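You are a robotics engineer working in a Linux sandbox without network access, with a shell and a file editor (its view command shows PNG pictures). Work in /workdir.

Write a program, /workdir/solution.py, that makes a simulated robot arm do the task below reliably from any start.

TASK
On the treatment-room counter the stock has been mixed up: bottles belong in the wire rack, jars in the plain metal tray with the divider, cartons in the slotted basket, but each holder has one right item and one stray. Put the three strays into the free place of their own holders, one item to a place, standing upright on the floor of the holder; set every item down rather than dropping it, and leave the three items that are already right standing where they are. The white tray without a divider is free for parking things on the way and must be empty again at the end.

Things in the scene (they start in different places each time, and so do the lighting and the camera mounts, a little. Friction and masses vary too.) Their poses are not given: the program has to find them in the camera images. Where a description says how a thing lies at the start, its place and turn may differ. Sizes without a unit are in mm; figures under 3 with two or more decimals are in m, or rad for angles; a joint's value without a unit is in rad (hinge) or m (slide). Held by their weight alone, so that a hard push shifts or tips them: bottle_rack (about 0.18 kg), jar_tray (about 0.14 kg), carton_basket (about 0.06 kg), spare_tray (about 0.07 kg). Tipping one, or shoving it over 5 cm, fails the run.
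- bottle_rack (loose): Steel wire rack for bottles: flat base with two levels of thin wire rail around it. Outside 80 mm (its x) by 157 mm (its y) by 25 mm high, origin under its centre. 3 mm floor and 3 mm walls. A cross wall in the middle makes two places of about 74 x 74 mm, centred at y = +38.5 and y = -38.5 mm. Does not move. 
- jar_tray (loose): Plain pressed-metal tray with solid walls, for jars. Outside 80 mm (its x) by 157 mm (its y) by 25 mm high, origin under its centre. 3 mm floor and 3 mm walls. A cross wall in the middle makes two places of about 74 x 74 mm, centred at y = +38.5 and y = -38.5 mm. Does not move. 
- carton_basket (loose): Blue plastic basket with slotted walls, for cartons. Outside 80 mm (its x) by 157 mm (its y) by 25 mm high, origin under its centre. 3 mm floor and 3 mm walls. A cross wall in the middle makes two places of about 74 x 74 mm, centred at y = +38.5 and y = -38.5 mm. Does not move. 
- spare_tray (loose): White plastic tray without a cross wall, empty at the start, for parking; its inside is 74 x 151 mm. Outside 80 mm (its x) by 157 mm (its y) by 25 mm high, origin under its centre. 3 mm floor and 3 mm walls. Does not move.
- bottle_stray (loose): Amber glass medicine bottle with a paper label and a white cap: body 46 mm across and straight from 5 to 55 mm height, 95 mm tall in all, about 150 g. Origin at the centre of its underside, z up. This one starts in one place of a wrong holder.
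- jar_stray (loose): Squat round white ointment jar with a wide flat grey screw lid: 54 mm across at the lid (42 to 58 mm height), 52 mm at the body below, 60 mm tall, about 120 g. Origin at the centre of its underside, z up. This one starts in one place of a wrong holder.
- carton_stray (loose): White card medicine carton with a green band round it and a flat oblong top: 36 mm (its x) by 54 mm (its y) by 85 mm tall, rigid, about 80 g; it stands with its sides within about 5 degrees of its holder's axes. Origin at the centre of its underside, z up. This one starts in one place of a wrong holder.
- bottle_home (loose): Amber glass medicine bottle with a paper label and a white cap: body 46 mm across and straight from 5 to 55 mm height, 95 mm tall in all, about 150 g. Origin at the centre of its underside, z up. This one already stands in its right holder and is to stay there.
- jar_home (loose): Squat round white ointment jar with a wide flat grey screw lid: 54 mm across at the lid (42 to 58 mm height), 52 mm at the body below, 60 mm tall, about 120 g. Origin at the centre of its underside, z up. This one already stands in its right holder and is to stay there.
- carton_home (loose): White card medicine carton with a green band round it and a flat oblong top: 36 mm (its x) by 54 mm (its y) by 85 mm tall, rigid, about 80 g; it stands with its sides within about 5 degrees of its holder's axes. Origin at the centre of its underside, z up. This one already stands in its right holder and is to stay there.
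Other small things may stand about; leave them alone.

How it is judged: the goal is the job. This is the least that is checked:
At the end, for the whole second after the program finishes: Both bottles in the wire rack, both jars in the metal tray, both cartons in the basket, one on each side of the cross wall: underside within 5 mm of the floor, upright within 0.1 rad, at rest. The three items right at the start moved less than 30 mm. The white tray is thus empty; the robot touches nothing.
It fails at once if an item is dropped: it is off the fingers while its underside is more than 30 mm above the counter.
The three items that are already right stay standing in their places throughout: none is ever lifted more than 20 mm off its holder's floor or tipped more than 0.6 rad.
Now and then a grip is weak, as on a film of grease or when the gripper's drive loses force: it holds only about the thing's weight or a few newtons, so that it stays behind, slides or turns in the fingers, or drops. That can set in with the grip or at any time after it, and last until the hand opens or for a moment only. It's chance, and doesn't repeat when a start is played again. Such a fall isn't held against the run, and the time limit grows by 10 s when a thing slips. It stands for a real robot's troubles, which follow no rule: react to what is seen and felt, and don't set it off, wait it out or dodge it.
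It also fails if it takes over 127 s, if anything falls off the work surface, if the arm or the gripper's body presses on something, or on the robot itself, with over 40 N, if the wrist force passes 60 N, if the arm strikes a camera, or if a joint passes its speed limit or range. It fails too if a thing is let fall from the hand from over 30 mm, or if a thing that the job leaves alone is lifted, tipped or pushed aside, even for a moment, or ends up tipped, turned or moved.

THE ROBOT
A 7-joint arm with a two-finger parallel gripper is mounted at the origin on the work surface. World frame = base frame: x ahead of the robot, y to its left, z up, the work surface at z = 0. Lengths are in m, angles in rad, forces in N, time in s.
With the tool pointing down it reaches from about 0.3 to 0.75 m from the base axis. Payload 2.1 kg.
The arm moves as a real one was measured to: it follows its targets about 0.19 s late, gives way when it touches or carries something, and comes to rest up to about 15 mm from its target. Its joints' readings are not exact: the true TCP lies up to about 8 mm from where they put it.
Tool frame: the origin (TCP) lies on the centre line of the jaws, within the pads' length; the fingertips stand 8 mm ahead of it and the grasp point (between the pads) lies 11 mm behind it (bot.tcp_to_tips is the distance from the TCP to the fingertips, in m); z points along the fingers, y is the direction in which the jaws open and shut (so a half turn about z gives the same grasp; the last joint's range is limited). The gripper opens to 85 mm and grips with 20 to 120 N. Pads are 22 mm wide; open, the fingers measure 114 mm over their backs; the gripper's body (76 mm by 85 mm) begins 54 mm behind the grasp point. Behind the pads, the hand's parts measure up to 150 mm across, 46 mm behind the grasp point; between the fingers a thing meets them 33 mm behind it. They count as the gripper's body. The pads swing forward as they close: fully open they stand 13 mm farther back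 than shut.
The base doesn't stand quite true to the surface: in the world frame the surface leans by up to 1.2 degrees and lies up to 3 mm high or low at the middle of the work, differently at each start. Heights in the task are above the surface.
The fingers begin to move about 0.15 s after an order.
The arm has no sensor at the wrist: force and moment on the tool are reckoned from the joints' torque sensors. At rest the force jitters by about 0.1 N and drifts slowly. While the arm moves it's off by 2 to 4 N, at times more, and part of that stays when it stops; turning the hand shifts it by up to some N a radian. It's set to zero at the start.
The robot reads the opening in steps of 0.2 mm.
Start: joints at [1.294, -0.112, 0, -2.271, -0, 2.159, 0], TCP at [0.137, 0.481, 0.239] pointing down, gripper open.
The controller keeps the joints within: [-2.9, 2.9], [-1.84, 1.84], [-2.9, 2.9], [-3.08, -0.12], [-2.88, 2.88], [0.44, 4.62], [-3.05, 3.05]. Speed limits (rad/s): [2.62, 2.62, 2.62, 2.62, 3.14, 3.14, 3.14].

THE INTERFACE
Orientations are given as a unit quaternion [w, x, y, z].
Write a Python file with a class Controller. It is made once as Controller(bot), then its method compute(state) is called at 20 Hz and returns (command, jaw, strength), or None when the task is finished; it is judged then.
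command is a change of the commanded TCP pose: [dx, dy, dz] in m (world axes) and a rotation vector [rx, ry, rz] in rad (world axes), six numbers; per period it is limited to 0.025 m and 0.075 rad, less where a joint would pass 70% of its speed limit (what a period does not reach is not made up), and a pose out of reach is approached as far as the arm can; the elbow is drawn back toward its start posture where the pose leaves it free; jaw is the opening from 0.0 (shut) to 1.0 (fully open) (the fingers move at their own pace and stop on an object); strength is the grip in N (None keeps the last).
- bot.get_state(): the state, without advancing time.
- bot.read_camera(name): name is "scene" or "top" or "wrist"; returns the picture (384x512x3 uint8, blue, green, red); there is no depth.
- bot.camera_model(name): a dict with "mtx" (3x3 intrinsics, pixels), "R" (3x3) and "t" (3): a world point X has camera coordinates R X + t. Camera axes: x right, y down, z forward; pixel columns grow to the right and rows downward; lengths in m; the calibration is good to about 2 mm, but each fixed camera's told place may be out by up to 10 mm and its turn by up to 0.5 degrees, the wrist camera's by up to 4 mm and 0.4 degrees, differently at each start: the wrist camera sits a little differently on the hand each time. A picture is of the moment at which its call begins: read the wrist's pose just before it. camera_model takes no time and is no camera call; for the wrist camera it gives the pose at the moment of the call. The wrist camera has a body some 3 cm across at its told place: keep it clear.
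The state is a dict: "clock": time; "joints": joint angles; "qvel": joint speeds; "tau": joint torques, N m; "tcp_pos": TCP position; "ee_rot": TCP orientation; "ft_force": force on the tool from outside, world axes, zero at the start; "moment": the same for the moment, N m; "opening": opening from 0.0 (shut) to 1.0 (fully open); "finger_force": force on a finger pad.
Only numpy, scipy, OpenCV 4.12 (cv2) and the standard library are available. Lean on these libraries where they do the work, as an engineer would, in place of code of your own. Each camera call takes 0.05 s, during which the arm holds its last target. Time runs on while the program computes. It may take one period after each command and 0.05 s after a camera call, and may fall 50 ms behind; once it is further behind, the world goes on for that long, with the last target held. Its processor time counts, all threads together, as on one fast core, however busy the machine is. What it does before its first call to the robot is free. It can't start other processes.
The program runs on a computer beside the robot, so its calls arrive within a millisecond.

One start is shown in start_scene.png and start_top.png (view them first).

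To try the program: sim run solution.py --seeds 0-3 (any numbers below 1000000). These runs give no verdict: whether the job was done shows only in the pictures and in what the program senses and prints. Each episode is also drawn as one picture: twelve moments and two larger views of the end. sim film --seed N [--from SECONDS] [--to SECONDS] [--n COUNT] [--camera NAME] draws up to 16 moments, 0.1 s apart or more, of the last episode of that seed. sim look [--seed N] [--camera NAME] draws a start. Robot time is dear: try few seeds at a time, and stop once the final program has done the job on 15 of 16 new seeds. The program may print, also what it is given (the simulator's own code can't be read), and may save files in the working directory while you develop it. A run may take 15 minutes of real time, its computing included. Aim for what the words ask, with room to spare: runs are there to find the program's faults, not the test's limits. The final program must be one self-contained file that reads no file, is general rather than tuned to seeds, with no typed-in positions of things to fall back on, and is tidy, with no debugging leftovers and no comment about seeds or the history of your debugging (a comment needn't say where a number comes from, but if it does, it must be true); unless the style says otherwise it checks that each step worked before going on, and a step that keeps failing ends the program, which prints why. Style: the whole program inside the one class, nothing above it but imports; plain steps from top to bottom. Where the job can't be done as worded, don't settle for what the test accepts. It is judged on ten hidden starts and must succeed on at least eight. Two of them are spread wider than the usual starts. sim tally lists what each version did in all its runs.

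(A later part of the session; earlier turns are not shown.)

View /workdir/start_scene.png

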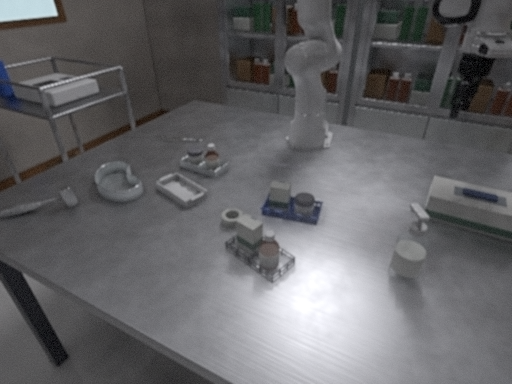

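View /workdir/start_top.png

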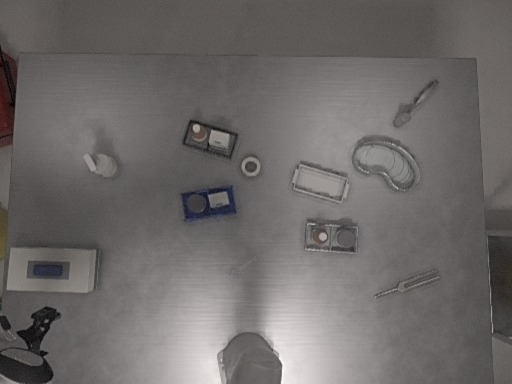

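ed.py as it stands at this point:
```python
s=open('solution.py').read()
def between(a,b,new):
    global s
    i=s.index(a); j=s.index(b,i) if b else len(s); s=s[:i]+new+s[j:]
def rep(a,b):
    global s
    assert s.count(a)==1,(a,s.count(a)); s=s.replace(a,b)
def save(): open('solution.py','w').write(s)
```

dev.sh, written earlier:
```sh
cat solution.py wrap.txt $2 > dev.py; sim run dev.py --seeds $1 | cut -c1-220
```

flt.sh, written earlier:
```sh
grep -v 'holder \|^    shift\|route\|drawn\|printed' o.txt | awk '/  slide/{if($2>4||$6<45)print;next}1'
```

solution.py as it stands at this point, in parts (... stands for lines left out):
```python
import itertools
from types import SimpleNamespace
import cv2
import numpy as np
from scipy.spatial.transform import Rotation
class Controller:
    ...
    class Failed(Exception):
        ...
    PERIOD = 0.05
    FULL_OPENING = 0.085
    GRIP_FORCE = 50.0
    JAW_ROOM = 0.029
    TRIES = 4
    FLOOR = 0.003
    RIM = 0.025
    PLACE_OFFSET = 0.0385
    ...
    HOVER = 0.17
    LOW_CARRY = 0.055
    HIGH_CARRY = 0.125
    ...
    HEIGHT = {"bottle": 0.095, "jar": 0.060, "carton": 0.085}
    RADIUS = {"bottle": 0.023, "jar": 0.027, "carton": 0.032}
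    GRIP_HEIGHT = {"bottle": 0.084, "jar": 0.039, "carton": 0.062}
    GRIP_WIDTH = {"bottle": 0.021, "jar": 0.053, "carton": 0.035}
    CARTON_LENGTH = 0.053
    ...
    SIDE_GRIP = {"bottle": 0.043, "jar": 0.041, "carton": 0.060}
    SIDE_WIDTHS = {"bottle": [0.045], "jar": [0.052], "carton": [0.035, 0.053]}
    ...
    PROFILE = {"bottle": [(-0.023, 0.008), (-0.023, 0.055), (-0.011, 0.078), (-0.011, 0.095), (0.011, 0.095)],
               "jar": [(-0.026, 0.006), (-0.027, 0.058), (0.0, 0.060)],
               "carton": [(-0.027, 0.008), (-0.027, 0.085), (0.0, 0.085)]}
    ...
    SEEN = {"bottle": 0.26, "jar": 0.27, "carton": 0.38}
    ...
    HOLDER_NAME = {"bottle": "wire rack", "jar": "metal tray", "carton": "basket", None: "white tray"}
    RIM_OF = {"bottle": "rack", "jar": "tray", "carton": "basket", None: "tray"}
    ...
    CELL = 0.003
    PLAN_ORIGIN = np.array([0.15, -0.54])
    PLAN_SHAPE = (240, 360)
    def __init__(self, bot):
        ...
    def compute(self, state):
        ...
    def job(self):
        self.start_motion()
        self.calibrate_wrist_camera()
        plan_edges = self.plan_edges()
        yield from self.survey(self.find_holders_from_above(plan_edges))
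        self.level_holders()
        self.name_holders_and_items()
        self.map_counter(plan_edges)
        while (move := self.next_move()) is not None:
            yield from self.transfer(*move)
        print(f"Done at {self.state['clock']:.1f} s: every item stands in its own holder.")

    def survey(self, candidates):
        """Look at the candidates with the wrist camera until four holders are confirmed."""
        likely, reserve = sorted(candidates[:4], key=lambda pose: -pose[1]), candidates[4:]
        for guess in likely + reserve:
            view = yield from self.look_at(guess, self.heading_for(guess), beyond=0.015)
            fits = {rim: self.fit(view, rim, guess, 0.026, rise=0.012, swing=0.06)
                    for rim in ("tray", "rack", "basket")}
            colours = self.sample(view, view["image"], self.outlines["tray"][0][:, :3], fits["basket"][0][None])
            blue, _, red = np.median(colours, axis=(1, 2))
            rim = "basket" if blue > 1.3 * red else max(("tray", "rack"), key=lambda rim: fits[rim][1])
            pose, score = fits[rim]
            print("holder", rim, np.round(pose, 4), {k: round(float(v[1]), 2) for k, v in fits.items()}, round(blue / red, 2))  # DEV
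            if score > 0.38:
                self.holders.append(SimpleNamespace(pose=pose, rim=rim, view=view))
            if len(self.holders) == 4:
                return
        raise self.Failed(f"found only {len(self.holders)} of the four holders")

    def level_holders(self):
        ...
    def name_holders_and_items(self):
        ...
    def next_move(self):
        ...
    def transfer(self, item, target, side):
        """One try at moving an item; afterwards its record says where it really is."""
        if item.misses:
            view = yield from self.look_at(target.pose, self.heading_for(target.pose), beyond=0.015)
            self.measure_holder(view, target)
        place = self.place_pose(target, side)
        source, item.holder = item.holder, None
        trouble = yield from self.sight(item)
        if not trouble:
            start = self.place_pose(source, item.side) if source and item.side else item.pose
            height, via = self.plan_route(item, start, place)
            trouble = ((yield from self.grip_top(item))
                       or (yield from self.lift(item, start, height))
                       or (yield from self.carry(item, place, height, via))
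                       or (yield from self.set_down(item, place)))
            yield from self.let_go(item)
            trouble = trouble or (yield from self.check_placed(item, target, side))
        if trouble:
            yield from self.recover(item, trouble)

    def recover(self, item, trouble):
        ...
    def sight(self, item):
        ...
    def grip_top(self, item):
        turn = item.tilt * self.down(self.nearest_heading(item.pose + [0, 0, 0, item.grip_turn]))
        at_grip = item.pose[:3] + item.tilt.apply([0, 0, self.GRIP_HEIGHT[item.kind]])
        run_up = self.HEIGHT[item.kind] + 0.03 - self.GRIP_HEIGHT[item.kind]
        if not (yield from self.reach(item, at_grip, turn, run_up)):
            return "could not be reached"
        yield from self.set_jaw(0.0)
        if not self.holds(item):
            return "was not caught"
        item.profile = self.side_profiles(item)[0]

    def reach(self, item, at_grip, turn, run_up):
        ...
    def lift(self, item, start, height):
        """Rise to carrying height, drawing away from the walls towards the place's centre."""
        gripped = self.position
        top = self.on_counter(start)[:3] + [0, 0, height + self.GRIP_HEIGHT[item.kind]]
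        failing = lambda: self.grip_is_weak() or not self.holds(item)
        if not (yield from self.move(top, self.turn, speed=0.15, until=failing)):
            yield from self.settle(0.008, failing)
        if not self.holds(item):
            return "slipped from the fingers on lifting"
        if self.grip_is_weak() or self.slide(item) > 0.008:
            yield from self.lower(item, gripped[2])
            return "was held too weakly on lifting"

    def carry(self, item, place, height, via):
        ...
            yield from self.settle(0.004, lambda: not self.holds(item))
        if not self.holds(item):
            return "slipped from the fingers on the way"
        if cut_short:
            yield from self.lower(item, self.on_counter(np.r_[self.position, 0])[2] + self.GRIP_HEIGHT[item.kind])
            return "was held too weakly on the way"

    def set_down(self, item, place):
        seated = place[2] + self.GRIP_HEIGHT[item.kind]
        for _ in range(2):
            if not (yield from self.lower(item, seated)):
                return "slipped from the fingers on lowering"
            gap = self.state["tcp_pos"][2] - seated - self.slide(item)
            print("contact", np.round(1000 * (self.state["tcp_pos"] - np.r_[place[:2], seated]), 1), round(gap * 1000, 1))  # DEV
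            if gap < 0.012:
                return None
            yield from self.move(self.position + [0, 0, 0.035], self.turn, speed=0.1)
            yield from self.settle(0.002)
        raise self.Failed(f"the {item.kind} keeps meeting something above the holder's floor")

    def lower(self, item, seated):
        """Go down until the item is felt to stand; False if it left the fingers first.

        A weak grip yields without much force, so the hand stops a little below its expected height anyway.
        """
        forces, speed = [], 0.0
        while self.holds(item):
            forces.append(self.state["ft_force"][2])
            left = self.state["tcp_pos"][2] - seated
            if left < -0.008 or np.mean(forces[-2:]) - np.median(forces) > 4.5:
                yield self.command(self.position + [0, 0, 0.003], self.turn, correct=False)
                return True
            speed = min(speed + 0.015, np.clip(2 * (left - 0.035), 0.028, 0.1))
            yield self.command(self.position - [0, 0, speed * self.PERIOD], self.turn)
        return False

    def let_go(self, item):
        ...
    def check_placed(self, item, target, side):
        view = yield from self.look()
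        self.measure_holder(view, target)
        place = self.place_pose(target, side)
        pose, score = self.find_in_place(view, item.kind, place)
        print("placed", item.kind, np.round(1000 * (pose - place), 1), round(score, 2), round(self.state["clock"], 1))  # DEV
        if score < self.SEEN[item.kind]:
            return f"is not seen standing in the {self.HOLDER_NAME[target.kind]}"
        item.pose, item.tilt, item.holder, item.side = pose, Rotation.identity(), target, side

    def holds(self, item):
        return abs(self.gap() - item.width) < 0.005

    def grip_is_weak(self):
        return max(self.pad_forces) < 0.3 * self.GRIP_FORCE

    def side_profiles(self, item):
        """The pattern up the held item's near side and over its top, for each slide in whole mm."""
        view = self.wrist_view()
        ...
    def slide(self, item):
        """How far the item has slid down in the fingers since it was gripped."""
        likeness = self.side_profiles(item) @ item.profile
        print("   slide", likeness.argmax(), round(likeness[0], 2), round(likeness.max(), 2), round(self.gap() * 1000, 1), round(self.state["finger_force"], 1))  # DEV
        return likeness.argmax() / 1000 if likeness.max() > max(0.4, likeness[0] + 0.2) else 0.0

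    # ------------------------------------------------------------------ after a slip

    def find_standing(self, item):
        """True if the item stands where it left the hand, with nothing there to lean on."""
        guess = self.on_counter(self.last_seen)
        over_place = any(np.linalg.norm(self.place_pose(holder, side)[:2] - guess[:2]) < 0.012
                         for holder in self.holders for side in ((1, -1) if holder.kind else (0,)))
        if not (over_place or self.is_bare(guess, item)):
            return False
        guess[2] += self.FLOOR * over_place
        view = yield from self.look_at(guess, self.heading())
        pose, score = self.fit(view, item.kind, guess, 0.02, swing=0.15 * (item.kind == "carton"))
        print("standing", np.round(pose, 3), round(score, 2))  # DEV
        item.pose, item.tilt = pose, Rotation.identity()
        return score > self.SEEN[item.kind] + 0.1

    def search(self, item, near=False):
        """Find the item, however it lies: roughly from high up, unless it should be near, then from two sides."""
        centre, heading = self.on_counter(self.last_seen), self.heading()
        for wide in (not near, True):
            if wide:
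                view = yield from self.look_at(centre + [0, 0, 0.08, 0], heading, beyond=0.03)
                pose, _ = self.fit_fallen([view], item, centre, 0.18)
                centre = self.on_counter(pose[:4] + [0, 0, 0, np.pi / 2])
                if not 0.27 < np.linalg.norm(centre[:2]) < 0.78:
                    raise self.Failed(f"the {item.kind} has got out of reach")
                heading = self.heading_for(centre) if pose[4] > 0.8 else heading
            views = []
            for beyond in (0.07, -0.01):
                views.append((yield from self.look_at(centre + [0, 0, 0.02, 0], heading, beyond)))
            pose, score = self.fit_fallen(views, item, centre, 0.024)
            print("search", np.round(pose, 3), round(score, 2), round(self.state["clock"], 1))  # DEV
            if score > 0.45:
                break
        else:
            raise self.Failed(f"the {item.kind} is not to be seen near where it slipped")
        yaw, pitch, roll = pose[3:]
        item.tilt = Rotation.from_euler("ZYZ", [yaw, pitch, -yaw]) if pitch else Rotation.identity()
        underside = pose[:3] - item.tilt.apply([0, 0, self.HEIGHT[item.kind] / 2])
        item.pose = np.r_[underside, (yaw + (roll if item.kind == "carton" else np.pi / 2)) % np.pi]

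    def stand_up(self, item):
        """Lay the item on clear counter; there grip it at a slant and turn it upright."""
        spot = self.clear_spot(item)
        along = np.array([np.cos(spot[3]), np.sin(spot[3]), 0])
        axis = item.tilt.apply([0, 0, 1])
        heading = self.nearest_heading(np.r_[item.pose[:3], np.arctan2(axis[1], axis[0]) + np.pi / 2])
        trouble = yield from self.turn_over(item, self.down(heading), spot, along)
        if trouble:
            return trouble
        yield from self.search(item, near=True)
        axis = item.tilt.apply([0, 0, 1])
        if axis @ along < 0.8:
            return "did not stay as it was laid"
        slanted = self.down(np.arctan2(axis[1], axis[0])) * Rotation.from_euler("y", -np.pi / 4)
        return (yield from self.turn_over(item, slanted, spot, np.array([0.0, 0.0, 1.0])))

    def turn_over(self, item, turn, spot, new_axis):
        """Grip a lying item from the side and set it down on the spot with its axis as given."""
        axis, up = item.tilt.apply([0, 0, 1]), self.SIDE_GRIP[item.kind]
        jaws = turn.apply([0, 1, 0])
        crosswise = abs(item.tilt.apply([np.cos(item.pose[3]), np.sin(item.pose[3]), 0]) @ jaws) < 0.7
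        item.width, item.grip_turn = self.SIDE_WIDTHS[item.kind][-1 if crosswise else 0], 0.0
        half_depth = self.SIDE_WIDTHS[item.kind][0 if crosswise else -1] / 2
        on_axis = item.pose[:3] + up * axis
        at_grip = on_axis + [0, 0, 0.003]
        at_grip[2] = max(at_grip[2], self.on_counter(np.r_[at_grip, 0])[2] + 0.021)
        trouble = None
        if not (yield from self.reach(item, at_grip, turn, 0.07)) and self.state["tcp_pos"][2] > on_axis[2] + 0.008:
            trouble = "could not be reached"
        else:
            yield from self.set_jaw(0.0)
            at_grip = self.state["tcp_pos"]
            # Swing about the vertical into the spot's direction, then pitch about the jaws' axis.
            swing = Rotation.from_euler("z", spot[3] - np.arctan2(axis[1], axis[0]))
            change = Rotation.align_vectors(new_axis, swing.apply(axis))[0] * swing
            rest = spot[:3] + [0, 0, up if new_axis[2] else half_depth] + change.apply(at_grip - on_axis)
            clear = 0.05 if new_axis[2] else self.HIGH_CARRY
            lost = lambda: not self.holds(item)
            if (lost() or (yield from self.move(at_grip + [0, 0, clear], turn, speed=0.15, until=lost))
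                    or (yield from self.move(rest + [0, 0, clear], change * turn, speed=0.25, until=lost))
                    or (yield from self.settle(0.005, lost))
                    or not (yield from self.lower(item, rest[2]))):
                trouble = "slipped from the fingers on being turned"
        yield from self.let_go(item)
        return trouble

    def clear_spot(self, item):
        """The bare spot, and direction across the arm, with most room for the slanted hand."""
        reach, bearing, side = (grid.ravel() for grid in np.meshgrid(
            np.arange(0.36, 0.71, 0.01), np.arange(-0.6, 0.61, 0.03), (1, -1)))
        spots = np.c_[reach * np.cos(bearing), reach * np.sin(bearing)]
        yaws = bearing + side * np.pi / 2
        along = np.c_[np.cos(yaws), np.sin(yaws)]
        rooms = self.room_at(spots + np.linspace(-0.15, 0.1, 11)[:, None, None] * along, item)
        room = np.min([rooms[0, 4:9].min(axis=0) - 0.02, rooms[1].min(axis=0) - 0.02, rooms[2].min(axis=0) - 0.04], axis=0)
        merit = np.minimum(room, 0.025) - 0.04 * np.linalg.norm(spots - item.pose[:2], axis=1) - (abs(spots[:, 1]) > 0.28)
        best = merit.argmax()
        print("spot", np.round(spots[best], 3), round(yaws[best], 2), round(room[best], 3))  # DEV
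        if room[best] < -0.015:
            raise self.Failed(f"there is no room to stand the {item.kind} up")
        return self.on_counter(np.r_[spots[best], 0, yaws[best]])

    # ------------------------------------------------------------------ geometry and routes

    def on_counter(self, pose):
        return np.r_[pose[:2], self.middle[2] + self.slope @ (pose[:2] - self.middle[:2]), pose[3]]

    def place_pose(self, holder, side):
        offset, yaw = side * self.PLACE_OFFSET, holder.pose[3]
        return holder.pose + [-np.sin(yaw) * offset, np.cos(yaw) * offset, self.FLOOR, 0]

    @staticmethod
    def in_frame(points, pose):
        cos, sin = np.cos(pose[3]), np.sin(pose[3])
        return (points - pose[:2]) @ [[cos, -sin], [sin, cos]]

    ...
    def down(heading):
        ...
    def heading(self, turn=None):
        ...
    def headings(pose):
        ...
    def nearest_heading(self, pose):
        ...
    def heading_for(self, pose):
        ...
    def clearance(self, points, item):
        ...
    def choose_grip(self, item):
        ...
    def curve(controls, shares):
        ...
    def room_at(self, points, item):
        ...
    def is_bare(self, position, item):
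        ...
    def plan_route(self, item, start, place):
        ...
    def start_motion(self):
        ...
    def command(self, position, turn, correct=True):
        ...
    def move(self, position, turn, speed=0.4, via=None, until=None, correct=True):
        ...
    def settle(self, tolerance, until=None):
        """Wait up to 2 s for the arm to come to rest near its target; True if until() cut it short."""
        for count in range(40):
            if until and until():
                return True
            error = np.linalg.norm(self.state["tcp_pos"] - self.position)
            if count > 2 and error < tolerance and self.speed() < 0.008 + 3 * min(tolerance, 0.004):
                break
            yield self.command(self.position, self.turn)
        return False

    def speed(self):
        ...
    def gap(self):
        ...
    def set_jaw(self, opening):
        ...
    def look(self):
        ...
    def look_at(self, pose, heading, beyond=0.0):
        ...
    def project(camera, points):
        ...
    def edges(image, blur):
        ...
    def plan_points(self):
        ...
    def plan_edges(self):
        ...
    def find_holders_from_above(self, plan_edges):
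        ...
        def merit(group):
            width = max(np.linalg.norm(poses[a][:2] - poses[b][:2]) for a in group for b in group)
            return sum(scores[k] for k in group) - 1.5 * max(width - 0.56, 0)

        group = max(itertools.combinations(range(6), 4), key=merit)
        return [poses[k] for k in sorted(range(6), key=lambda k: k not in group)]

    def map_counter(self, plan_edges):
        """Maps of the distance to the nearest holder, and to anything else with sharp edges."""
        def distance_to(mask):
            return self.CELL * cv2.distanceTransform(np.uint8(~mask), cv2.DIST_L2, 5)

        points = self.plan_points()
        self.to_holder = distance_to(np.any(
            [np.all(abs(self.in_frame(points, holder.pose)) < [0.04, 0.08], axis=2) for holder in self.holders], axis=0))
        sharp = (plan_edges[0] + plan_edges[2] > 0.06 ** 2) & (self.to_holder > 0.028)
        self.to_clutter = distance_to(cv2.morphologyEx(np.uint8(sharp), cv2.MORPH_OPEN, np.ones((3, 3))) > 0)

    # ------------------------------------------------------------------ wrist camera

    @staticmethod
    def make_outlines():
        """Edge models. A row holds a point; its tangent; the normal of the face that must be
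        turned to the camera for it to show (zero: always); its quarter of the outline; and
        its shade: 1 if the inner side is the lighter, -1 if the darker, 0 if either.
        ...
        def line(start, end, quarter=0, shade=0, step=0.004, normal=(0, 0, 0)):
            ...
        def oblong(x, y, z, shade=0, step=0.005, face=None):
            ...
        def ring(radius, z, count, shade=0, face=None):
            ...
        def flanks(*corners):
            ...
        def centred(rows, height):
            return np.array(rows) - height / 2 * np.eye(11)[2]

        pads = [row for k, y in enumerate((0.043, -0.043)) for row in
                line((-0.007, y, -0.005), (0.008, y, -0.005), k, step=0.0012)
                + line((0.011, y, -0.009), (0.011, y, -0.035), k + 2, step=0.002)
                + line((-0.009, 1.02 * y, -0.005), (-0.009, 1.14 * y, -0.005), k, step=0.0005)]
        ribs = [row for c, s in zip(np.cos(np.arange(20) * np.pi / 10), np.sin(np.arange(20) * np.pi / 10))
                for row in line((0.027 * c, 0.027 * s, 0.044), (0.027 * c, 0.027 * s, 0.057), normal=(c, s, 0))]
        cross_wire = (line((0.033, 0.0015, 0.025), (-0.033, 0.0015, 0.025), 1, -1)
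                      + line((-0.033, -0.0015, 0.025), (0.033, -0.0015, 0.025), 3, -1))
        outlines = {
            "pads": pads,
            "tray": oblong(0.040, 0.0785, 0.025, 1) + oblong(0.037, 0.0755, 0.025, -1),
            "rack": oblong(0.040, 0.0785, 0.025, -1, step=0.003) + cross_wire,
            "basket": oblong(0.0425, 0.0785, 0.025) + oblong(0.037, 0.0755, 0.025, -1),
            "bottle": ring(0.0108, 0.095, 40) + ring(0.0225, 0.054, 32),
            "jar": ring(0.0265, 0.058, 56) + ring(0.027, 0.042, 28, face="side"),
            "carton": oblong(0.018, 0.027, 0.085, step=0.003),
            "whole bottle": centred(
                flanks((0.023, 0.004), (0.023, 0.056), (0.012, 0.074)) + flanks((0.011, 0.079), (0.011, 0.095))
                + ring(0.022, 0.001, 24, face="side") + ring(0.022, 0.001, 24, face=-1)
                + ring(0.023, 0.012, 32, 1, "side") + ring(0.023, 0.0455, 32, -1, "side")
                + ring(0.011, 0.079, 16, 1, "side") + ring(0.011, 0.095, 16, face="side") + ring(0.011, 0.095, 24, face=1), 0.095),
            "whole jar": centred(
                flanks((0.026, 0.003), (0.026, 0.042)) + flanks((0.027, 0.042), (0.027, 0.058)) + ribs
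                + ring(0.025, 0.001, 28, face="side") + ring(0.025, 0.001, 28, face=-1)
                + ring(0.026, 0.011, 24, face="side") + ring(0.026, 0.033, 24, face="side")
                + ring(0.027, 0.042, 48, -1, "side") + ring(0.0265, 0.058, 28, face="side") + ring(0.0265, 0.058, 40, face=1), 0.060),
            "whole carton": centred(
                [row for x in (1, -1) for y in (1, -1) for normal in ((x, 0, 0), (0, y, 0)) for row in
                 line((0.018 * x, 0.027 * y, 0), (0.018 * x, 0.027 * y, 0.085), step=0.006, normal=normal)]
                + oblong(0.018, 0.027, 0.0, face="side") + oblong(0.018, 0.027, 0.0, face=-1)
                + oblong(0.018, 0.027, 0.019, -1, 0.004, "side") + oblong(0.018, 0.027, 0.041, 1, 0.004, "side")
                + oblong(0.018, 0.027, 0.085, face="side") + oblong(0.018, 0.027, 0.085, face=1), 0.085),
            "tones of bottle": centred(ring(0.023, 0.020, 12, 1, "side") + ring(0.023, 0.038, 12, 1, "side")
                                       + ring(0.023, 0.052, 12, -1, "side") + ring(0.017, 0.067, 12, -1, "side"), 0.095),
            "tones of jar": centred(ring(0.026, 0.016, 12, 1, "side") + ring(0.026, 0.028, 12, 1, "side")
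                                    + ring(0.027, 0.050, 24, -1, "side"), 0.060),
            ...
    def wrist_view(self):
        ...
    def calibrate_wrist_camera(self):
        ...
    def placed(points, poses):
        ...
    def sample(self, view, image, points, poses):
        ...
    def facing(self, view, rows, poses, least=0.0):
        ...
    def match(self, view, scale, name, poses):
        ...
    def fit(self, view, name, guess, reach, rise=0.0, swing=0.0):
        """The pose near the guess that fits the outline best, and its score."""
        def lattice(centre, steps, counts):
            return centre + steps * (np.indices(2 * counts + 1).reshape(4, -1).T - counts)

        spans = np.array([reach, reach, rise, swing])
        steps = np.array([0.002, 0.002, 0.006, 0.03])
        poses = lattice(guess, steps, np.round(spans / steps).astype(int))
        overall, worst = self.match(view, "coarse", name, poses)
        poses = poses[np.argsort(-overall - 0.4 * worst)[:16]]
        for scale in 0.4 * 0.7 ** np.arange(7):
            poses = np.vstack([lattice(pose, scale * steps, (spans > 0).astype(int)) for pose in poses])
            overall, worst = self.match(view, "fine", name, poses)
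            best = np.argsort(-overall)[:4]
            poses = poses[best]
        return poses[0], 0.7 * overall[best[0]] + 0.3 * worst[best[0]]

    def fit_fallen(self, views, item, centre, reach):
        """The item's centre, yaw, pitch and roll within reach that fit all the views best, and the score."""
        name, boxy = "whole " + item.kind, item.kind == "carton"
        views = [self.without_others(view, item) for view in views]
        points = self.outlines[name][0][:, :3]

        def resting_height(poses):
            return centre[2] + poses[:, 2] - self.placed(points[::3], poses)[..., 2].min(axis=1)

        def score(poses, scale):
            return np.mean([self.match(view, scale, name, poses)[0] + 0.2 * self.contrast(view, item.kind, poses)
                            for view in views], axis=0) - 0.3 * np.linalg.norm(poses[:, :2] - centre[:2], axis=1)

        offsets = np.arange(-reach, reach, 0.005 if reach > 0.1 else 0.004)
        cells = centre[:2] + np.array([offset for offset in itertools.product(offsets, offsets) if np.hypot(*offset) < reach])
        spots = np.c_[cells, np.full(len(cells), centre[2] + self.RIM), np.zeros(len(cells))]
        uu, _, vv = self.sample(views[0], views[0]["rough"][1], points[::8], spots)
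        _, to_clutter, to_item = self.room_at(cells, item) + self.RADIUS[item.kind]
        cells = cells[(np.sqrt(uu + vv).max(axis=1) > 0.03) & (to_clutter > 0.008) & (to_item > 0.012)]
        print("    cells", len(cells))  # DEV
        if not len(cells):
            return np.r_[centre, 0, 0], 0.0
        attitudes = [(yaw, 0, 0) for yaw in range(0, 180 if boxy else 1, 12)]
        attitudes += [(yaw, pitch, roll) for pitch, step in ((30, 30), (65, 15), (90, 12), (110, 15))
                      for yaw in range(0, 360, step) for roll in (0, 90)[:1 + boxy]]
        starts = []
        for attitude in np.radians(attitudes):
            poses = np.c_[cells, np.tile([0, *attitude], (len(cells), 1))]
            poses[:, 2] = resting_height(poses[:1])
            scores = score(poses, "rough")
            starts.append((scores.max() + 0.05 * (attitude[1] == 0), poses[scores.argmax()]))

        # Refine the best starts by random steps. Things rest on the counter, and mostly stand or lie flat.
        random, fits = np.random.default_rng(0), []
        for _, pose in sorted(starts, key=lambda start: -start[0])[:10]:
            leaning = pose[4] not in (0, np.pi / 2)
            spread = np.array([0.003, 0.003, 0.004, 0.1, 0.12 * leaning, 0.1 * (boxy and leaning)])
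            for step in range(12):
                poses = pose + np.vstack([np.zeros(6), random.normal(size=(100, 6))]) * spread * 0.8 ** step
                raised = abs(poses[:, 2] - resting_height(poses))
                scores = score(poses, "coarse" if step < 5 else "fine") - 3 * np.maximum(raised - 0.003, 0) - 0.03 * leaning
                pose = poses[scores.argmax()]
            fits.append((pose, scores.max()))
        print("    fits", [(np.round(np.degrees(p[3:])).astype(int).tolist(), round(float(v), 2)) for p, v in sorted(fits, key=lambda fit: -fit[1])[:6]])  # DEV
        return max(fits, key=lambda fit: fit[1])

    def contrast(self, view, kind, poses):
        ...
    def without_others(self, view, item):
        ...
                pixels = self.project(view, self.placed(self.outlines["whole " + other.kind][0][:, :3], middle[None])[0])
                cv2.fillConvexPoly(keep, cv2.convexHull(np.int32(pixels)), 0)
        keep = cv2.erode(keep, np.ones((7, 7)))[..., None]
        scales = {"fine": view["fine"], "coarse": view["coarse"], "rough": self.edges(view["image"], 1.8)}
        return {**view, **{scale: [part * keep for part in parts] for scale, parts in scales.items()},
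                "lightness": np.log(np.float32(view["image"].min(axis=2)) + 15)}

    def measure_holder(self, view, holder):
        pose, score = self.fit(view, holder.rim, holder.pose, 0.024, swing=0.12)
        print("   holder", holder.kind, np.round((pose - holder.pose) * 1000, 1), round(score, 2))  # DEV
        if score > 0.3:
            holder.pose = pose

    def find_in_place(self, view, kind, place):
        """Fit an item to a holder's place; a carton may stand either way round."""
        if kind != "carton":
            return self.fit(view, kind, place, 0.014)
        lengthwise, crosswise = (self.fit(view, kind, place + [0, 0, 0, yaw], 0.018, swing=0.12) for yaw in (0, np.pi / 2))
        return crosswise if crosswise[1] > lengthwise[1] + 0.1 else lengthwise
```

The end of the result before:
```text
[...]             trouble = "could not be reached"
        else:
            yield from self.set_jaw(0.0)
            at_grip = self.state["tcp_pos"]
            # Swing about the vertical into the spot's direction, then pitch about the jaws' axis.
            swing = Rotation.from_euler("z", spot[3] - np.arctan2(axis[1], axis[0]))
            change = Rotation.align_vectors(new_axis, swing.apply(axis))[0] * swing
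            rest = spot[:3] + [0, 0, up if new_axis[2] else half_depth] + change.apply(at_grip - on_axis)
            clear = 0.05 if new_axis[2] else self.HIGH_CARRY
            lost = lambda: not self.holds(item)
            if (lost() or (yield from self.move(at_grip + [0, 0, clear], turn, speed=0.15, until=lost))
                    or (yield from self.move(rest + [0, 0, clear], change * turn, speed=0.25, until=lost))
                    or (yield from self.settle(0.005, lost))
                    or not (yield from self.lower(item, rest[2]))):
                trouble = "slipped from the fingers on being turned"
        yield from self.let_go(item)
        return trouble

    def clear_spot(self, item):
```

```bash
cd /workdir; python3 - <<'E'
from ed import *
rep("SimpleNamespace(pose=pose, rim=rim, view=view)","SimpleNamespace(pose=pose, rim=rim, view=view, in_doubt=False)")
rep('''        if item.misses:
            view = yield from self.look_at(target.pose, self.heading_for(target.pose), beyond=0.015)
            self.measure_holder(view, target)
        place =''','''        for holder in (target, item.holder):
            if holder and holder.in_doubt:
                yield from self.measure_again(holder)
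        place =''')
rep("or (yield from self.set_down(item, place)))","or (yield from self.set_down(item, target, place)))")
between("    def set_down(self","    def lower(self",'''    def set_down(self, item, target, place):
        """Lower the item onto the holder's floor; if it stops higher up, take it to bare counter instead."""
        seated = place[2] + self.GRIP_HEIGHT[item.kind]
        if not (yield from self.lower(item, seated)):
            return "slipped from the fingers on lowering"
        height = self.state["tcp_pos"][2] - seated - self.slide(item)
        print("contact", np.round(1000 * (self.state["tcp_pos"] - np.r_[place[:2], seated]), 1), round(height * 1000, 1))  # DEV
        if height < 0.014:
            return None
        target.in_doubt = True
        spot = self.clear_spot(item)[:3] + [0, 0, self.GRIP_HEIGHT[item.kind]]
        yield from self.move(self.position + [0, 0, self.HIGH_CARRY], self.turn, speed=0.2)
        yield from self.move(spot + [0, 0, self.HIGH_CARRY + 0.02], self.turn, speed=0.25)
        yield from self.settle(0.005)
        yield from self.lower(item, spot[2])
        return f"met something above the floor of the {self.HOLDER_NAME[target.kind]}"

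''')
rep('''        if not self.holds(item):
            return "was not caught"''','''        if not self.has_caught(item):
            return "was not caught"''')
between("    def holds(self","    def grip_is_weak",'''    def has_caught(self, item):
        return abs(self.gap() - item.width) < 0.005

    def holds(self, item):
        return self.gap() > item.width - 0.009

''')
rep('''        self.measure_holder(view, target)
        place = self.place_pose(target, side)
        pose, score''','''        place = self.place_pose(target, side)
        pose, score''')
between("    def measure_holder","    def find_in_place","")
rep("    def find_standing(self",'''    def measure_again(self, holder):
        """Measure a holder that a falling item may have pushed, and the items in it."""
        view = yield from self.look_at(holder.pose, self.heading_for(holder.pose), beyond=0.015)
        pose, score = self.fit(view, holder.rim, holder.pose, 0.044, swing=0.42)
        print("   again", holder.kind, np.round((pose - holder.pose) * 1000, 1), round(score, 2))  # DEV
        if score < 0.28:
            raise self.Failed(f"the {self.HOLDER_NAME[holder.kind]} is no longer to be seen")
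        holder.pose, holder.in_doubt = pose, False
        self.map_holders()
        for item in self.items:
            if item.holder is holder:
                item.pose, _ = self.find_in_place(view, item.kind, self.place_pose(holder, item.side))

    def find_standing(self''')
rep("        self.map_counter(plan_edges)\n","        self.map_holders()\n        self.map_clutter(plan_edges)\n")
between("    def map_counter","    # ------------------------------------------------------------------ wrist",'''    def distance_to(self, mask):
        return self.CELL * cv2.distanceTransform(np.uint8(~mask), cv2.DIST_L2, 5)

    def map_holders(self):
        points = self.plan_points()
        inside = [np.all(abs(self.in_frame(points, holder.pose)) < [0.04, 0.08], axis=2) for holder in self.holders]
        self.to_holder = self.distance_to(np.any(inside, axis=0))

    def map_clutter(self, plan_edges):
        """Clutter is whatever has sharp edges and is neither a holder nor a thin shadow line."""
        sharp = (plan_edges[0] + plan_edges[2] > 0.06 ** 2) & (self.to_holder > 0.028)
        self.to_clutter = self.distance_to(cv2.morphologyEx(np.uint8(sharp), cv2.MORPH_OPEN, np.ones((3, 3))) > 0)

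''')
rep('''        overall, worst = self.match(view, "coarse", name, poses)
        poses = poses[np.argsort(-overall - 0.4 * worst)[:16]]
''','''        overall, worst = np.hstack([self.match(view, "coarse", name, batch)
                                    for batch in np.array_split(poses, len(poses) // 10000 + 1)])
        poses = poses[np.argsort(-overall - 0.4 * worst)[:16]]
''')
rep("(np.indices(2 * counts + 1).reshape(4, -1).T - counts)","(np.indices(2 * counts + 1).T.reshape(-1, 4) - counts)")
rep("for beyond in (0.07, -0.01):","for beyond in (0.05, -0.055):")
rep('''        centre, heading = self.on_counter(self.last_seen), self.heading()
        for wide''','''        centre, heading = self.on_counter(self.last_seen), self.heading()
        for holder in self.holders:
            holder.in_doubt |= not near and np.linalg.norm(holder.pose[:2] - centre[:2]) < 0.18
        for wide''')
rep("if pose[4] > 0.8 else heading","if np.sin(pose[4]) > 0.7 else heading")
between("    def stand_up(self","    def clear_spot",'''    def stand_up(self, item):
        """Lay the item on clear counter; there grip it at a slant and turn it upright.

        Swinging the hand from one slant to the other gives a quarter turn, so the same
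        motion first lays down an item that stands on its head.
        """
        spot = self.clear_spot(item)
        along = np.array([np.cos(spot[3]), np.sin(spot[3]), 0])
        slanted = lambda heading, way: self.down(heading) * Rotation.from_euler("y", way * np.pi / 4)
        axis = item.tilt.apply([0, 0, 1])
        if axis[2] < -0.7:
            turn, end = slanted(self.roomiest_slant(item), -1), slanted(spot[3], 1)
        else:
            lie = np.arctan2(axis[1], axis[0])
            turn = self.down(self.nearest_heading(np.r_[item.pose[:3], lie + np.pi / 2]))
            end = Rotation.from_euler("z", spot[3] - lie) * turn
        trouble = yield from self.turn_over(item, turn, end, spot, along)
        if trouble:
            return trouble
        yield from self.search(item, near=True)
        axis = item.tilt.apply([0, 0, 1])
        if axis @ along < 0.8 or np.linalg.norm(item.pose[:2] - spot[:2]) > 0.1:
            return "did not stay as it was laid"
        turn = slanted(np.arctan2(axis[1], axis[0]), -1)
        return (yield from self.turn_over(item, turn, slanted(spot[3], 1), spot, np.array([0.0, 0.0, 1.0])))

    def turn_over(self, item, turn, end, spot, new_axis):
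        """Grip the item by its sides, turn the hand about to the end turn, and set it down with its axis as given."""
        axis, up = item.tilt.apply([0, 0, 1]), self.SIDE_GRIP[item.kind]
        if axis[2] < -0.7:
            up = self.HEIGHT[item.kind] - up
        own_x = item.tilt.apply([np.cos(item.pose[3]), np.sin(item.pose[3]), 0])
        widths = self.SIDE_WIDTHS[item.kind][::1 if abs(own_x @ turn.apply([0, 1, 0])) > 0.7 else -1]
        item.width, item.grip_turn = widths[0], 0.0
        on_axis = item.pose[:3] + up * axis
        at_grip = np.r_[on_axis[:2], max(on_axis[2] + 0.003, self.on_counter(np.r_[on_axis, 0])[2] + 0.021)]
        change = end * turn.inv()
        change = Rotation.align_vectors(new_axis, change.apply(axis))[0] * change
        clear = np.array([0, 0, 0.05 if new_axis[2] else self.HIGH_CARRY])
        lost = lambda: not self.holds(item)

        # A rim may stop the fingers a little short and still leave them enough to grip.
        reached = yield from self.reach(item, at_grip, turn, 0.07)
        if reached or self.state["tcp_pos"][2] < on_axis[2] + 0.009:
            yield from self.set_jaw(0.0)
        at_grip = self.state["tcp_pos"]
        rest = spot[:3] + [0, 0, up if new_axis[2] else widths[-1] / 2] + change.apply(at_grip - on_axis)
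        trouble = None
        if not self.has_caught(item):
            trouble = "was not caught where it lay"
        elif ((yield from self.move(at_grip + clear, turn, speed=0.15, until=lost))
              or (yield from self.move(rest + clear, change * turn, speed=0.25, until=lost))
              or (yield from self.settle(0.005, lost))
              or not (yield from self.lower(item, rest[2]))):
            trouble = "slipped from the fingers on being turned"
        yield from self.let_go(item)
        return trouble

    def roomiest_slant(self, item):
        """The direction in which the hand has most room to lean over an item that stands on its head."""
        own_y = item.tilt.apply([-np.sin(item.pose[3]), np.cos(item.pose[3]), 0])
        yaws = np.arctan2(own_y[1], own_y[0]) + np.radians(np.arange(0, 360, 90 if item.kind == "carton" else 15))
        yaws = (yaws + np.pi) % (2 * np.pi) - np.pi
        leans, centre = np.c_[np.cos(yaws), np.sin(yaws)], item.pose[:2]
        hand = self.clearance(centre + np.array([0.03, 0.06, 0.09])[:, None, None] * leans, item).min(axis=0)
        tips = self.room_at(centre + np.array([0.04, -0.04])[:, None, None] * (leans @ [[0, 1], [-1, 0]]), item).min(axis=(0, 1))
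        wrist = np.linalg.norm(centre + 0.2 * leans, axis=1)
        possible = (wrist > 0.28) & (wrist < 0.74) & (abs(yaws - np.arctan2(centre[1], centre[0])) < 2.5)
        return yaws[np.argmax(np.minimum(hand, 0.08) + np.minimum(tips, 0) + possible - 0.003 * abs(yaws - self.heading()))]

''')
rep("attitudes = [(yaw, 0, 0) for yaw in range(0, 180 if boxy else 1, 12)]","attitudes = [(yaw, pitch, 0) for pitch in (0, 180) for yaw in range(0, 180 if boxy else 1, 12)]")
rep("leaning = pose[4] not in (0, np.pi / 2)","leaning = pose[4] not in (0, np.pi / 2, np.pi)")
rep("starts.append((scores.max() + 0.05 * (attitude[1] == 0), ","starts.append((scores.max() + 0.05 * (attitude[1] in (0, np.pi)), ")
rep("            error = np.linalg.norm(self.state[\"tcp_pos\"] - self.position)\n","            error = np.linalg.norm((self.state[\"tcp_pos\"] - self.position) * [1, 1, 0.5])\n")
rep('''centred(ring(0.026, 0.016, 12, 1, "side") + ring(0.026, 0.028, 12, 1, "side")''','''centred(ring(0.026, 0.016, 12, 1, "side") + ring(0.026, 0.028, 12, 1, "side") + ring(0.015, 0.0, 6, 1, -1)''')
rep('''+ ring(0.027, 0.050, 24, -1, "side"), 0.060)''','''+ ring(0.027, 0.050, 24, -1, "side"), 0.060)''')
save()
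E
cat > inject.txt <<'E'

Inner = Controller
class Controller(Inner):
    def carry(s, item, place, height, via):
        g=super().carry(item, place, height, via)
        rng=np.random.default_rng(int(s.middle[0]*1e6)); kind=KINDS[rng.integers(len(KINDS))]
        drop=item.kind==kind and not hasattr(s,'done'); k=0; p0=s.position[:2]
        at=rng.uniform(0.03,0.8)*np.linalg.norm(place[:2]-p0)
        while True:
            try: c=next(g)
            except StopIteration as e: return e.value
            if drop and np.linalg.norm(s.state['tcp_pos'][:2]-p0)>at:
                if k==0: print('INJECT',item.kind,round(s.state['clock'],1),height); s.done=1
                k+=1
                if k<4: c=(c[0],(item.width+0.008)/0.085,c[2])
            yield c
E
cat > flip.txt <<'E'

Inner = Controller
class Controller(Inner):
    def transfer(s, item, target, side):
        if item.kind=='jar' and not hasattr(s,'done'):
            s.done=1; yield from s.sight(item); yield from s.grip_top(item); item.holder=None
            yield from s.lift(item,item.pose,0.125); spot=s.clear_spot(item)
            yield from s.move(spot[:3]+[0,0,.165],s.down(spot[3])); yield from s.settle(.004); yield from s.lower(item,spot[2]+.039); yield from s.let_go(item)
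            sl=lambda h,w: s.down(h)*Rotation.from_euler('y',w*np.pi/4); al=np.array([np.cos(spot[3]),np.sin(spot[3]),0])
            # mirror the jar so that the stand-up motion leaves it on its lid
            item.tilt=Rotation.from_euler('x',np.pi); item.pose=spot+[0,0,.06,0]
            yield from s.turn_over(item,sl(spot[3],-1),sl(spot[3],1),spot,al)
            yield from s.search(item,near=True); ax=item.tilt.apply([0,0,1]); item.pose[:3]+=.06*ax; item.tilt=Rotation.from_euler('z',np.pi)*item.tilt
            yield from s.turn_over(item,sl(np.arctan2(-ax[1],-ax[0]),-1),sl(spot[3],1),spot,np.array([0,0,1.]))
            print('FLIPPED',s.state['clock']); yield from s.search(item); print(item.tilt.magnitude())
            if item.tilt.magnitude()>1: print((yield from s.stand_up(item))); yield from s.search(item); print(item.tilt.magnitude())
            raise s.Failed('test over')
        yield from super().transfer(item,target,side)
E
OMP_NUM_THREADS=1 python3 off8.py | grep '^\[' ; bash dev.sh 26 flip.txt > o.txt; bash flt.sh | grep -v 'cells\|margin'
```

```text
[ 0.338 -0.139  0.029  3.164  1.571  0.   ] 0.6 2.1
[0.697 0.133 0.017 5.915 1.571 0.   ] 0.84 4.6
[ 0.516 -0.28   0.031  3.162  1.571  0.   ] 0.63 2.2
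[0.5   0.16  0.024 3.374 1.571 0.   ] 0.83 2.0
[ 0.484 -0.083  0.037  3.278  1.239  0.08 ] 0.85 4.8
[ 0.44  -0.21   0.033  3.436  1.571  0.   ] 0.69 2.4
[ 0.7   -0.03   0.037 -0.127  1.382  0.   ] 0.72 2.2
[0.31  0.138 0.02  2.746 1.571 0.   ] 0.96 4.4
[0.498 0.191 0.042 3.183 0.925 0.   ] 0.61 2.4
seed 26: ran (93.93 s, 6.98 s of it while the program computed)
  peaks (forces smoothed over 0.04 s; joint_speed as a share of its limit): {'wrist_N': 9.7, 'joint_speed': 0.71}
    sight jar [ 0.495  0.041  0.006 -0.219] [-1.2 -1.3  0.   0. ] 0.53 14.6
    spot [0.379 0.023] -1.51 0.025
        fits [([93, 90, 0], 0.55), ([91, 84, 0], 0.4), ([91, 75, 0], 0.4), ([84, 66, 0], 0.36), ([70, 11, 0], 0.36), ([88, 30, 0], 0.33)]
    search [ 0.381 -0.004  0.031  1.625  1.571  0.   ] 0.55 41.7
    FLIPPED 51.05
        fits [([95, 90, 0], 0.68), ([95, 90, 0], 0.65), ([95, 90, 0], 0.65), ([95, 90, 0], 0.65), ([94, 114, 0], 0.49), ([56, 29, 0], 0.38)]
        fits [([94, 90, 0], 0.57), ([95, 90, 0], 0.57), ([95, 90, 0], 0.57), ([94, 90, 0], 0.56), ([94, 93, 0], 0.54), ([94, 90, 0], 0.54)]
    search [ 0.394 -0.003  0.024  1.647  1.571  0.   ] 0.57 55.4
    1.5707963267948966
    spot [0.37 0.  ] -1.57 0.031
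        fits [([269, 90, 0], 0.57), ([269, 90, 0], 0.56), ([270, 90, 0], 0.55), ([270, 94, 0], 0.48), ([269, 97, 0], 0.46), ([269, 83, 0], 0.44)]
    search [ 0.37  -0.     0.025  4.697  1.571  0.   ] 0.57 71.3
    None
        fits [([94, 19, 0], 0.46), ([178, 18, 0], 0.44), ([151, 13, 0], 0.4), ([163, 52, 0], 0.34), ([136, 55, 0], 0.32), ([60, 6, 0], 0.32)]
        fits [([-11, 0, 0], 0.58), ([331, 0, 0], 0.56), ([42, 2, 0], 0.55), ([13, 8, 0], 0.48), ([65, 11, 0], 0.48), ([146, 14, 0], 0.46)]
    search [ 0.372 -0.01   0.033 -0.193  0.     0.   ] 0.58 92.1
    0.0
    Stopped at 92.1 s: test over.
    data/r_2647584.pkl
1 run
```

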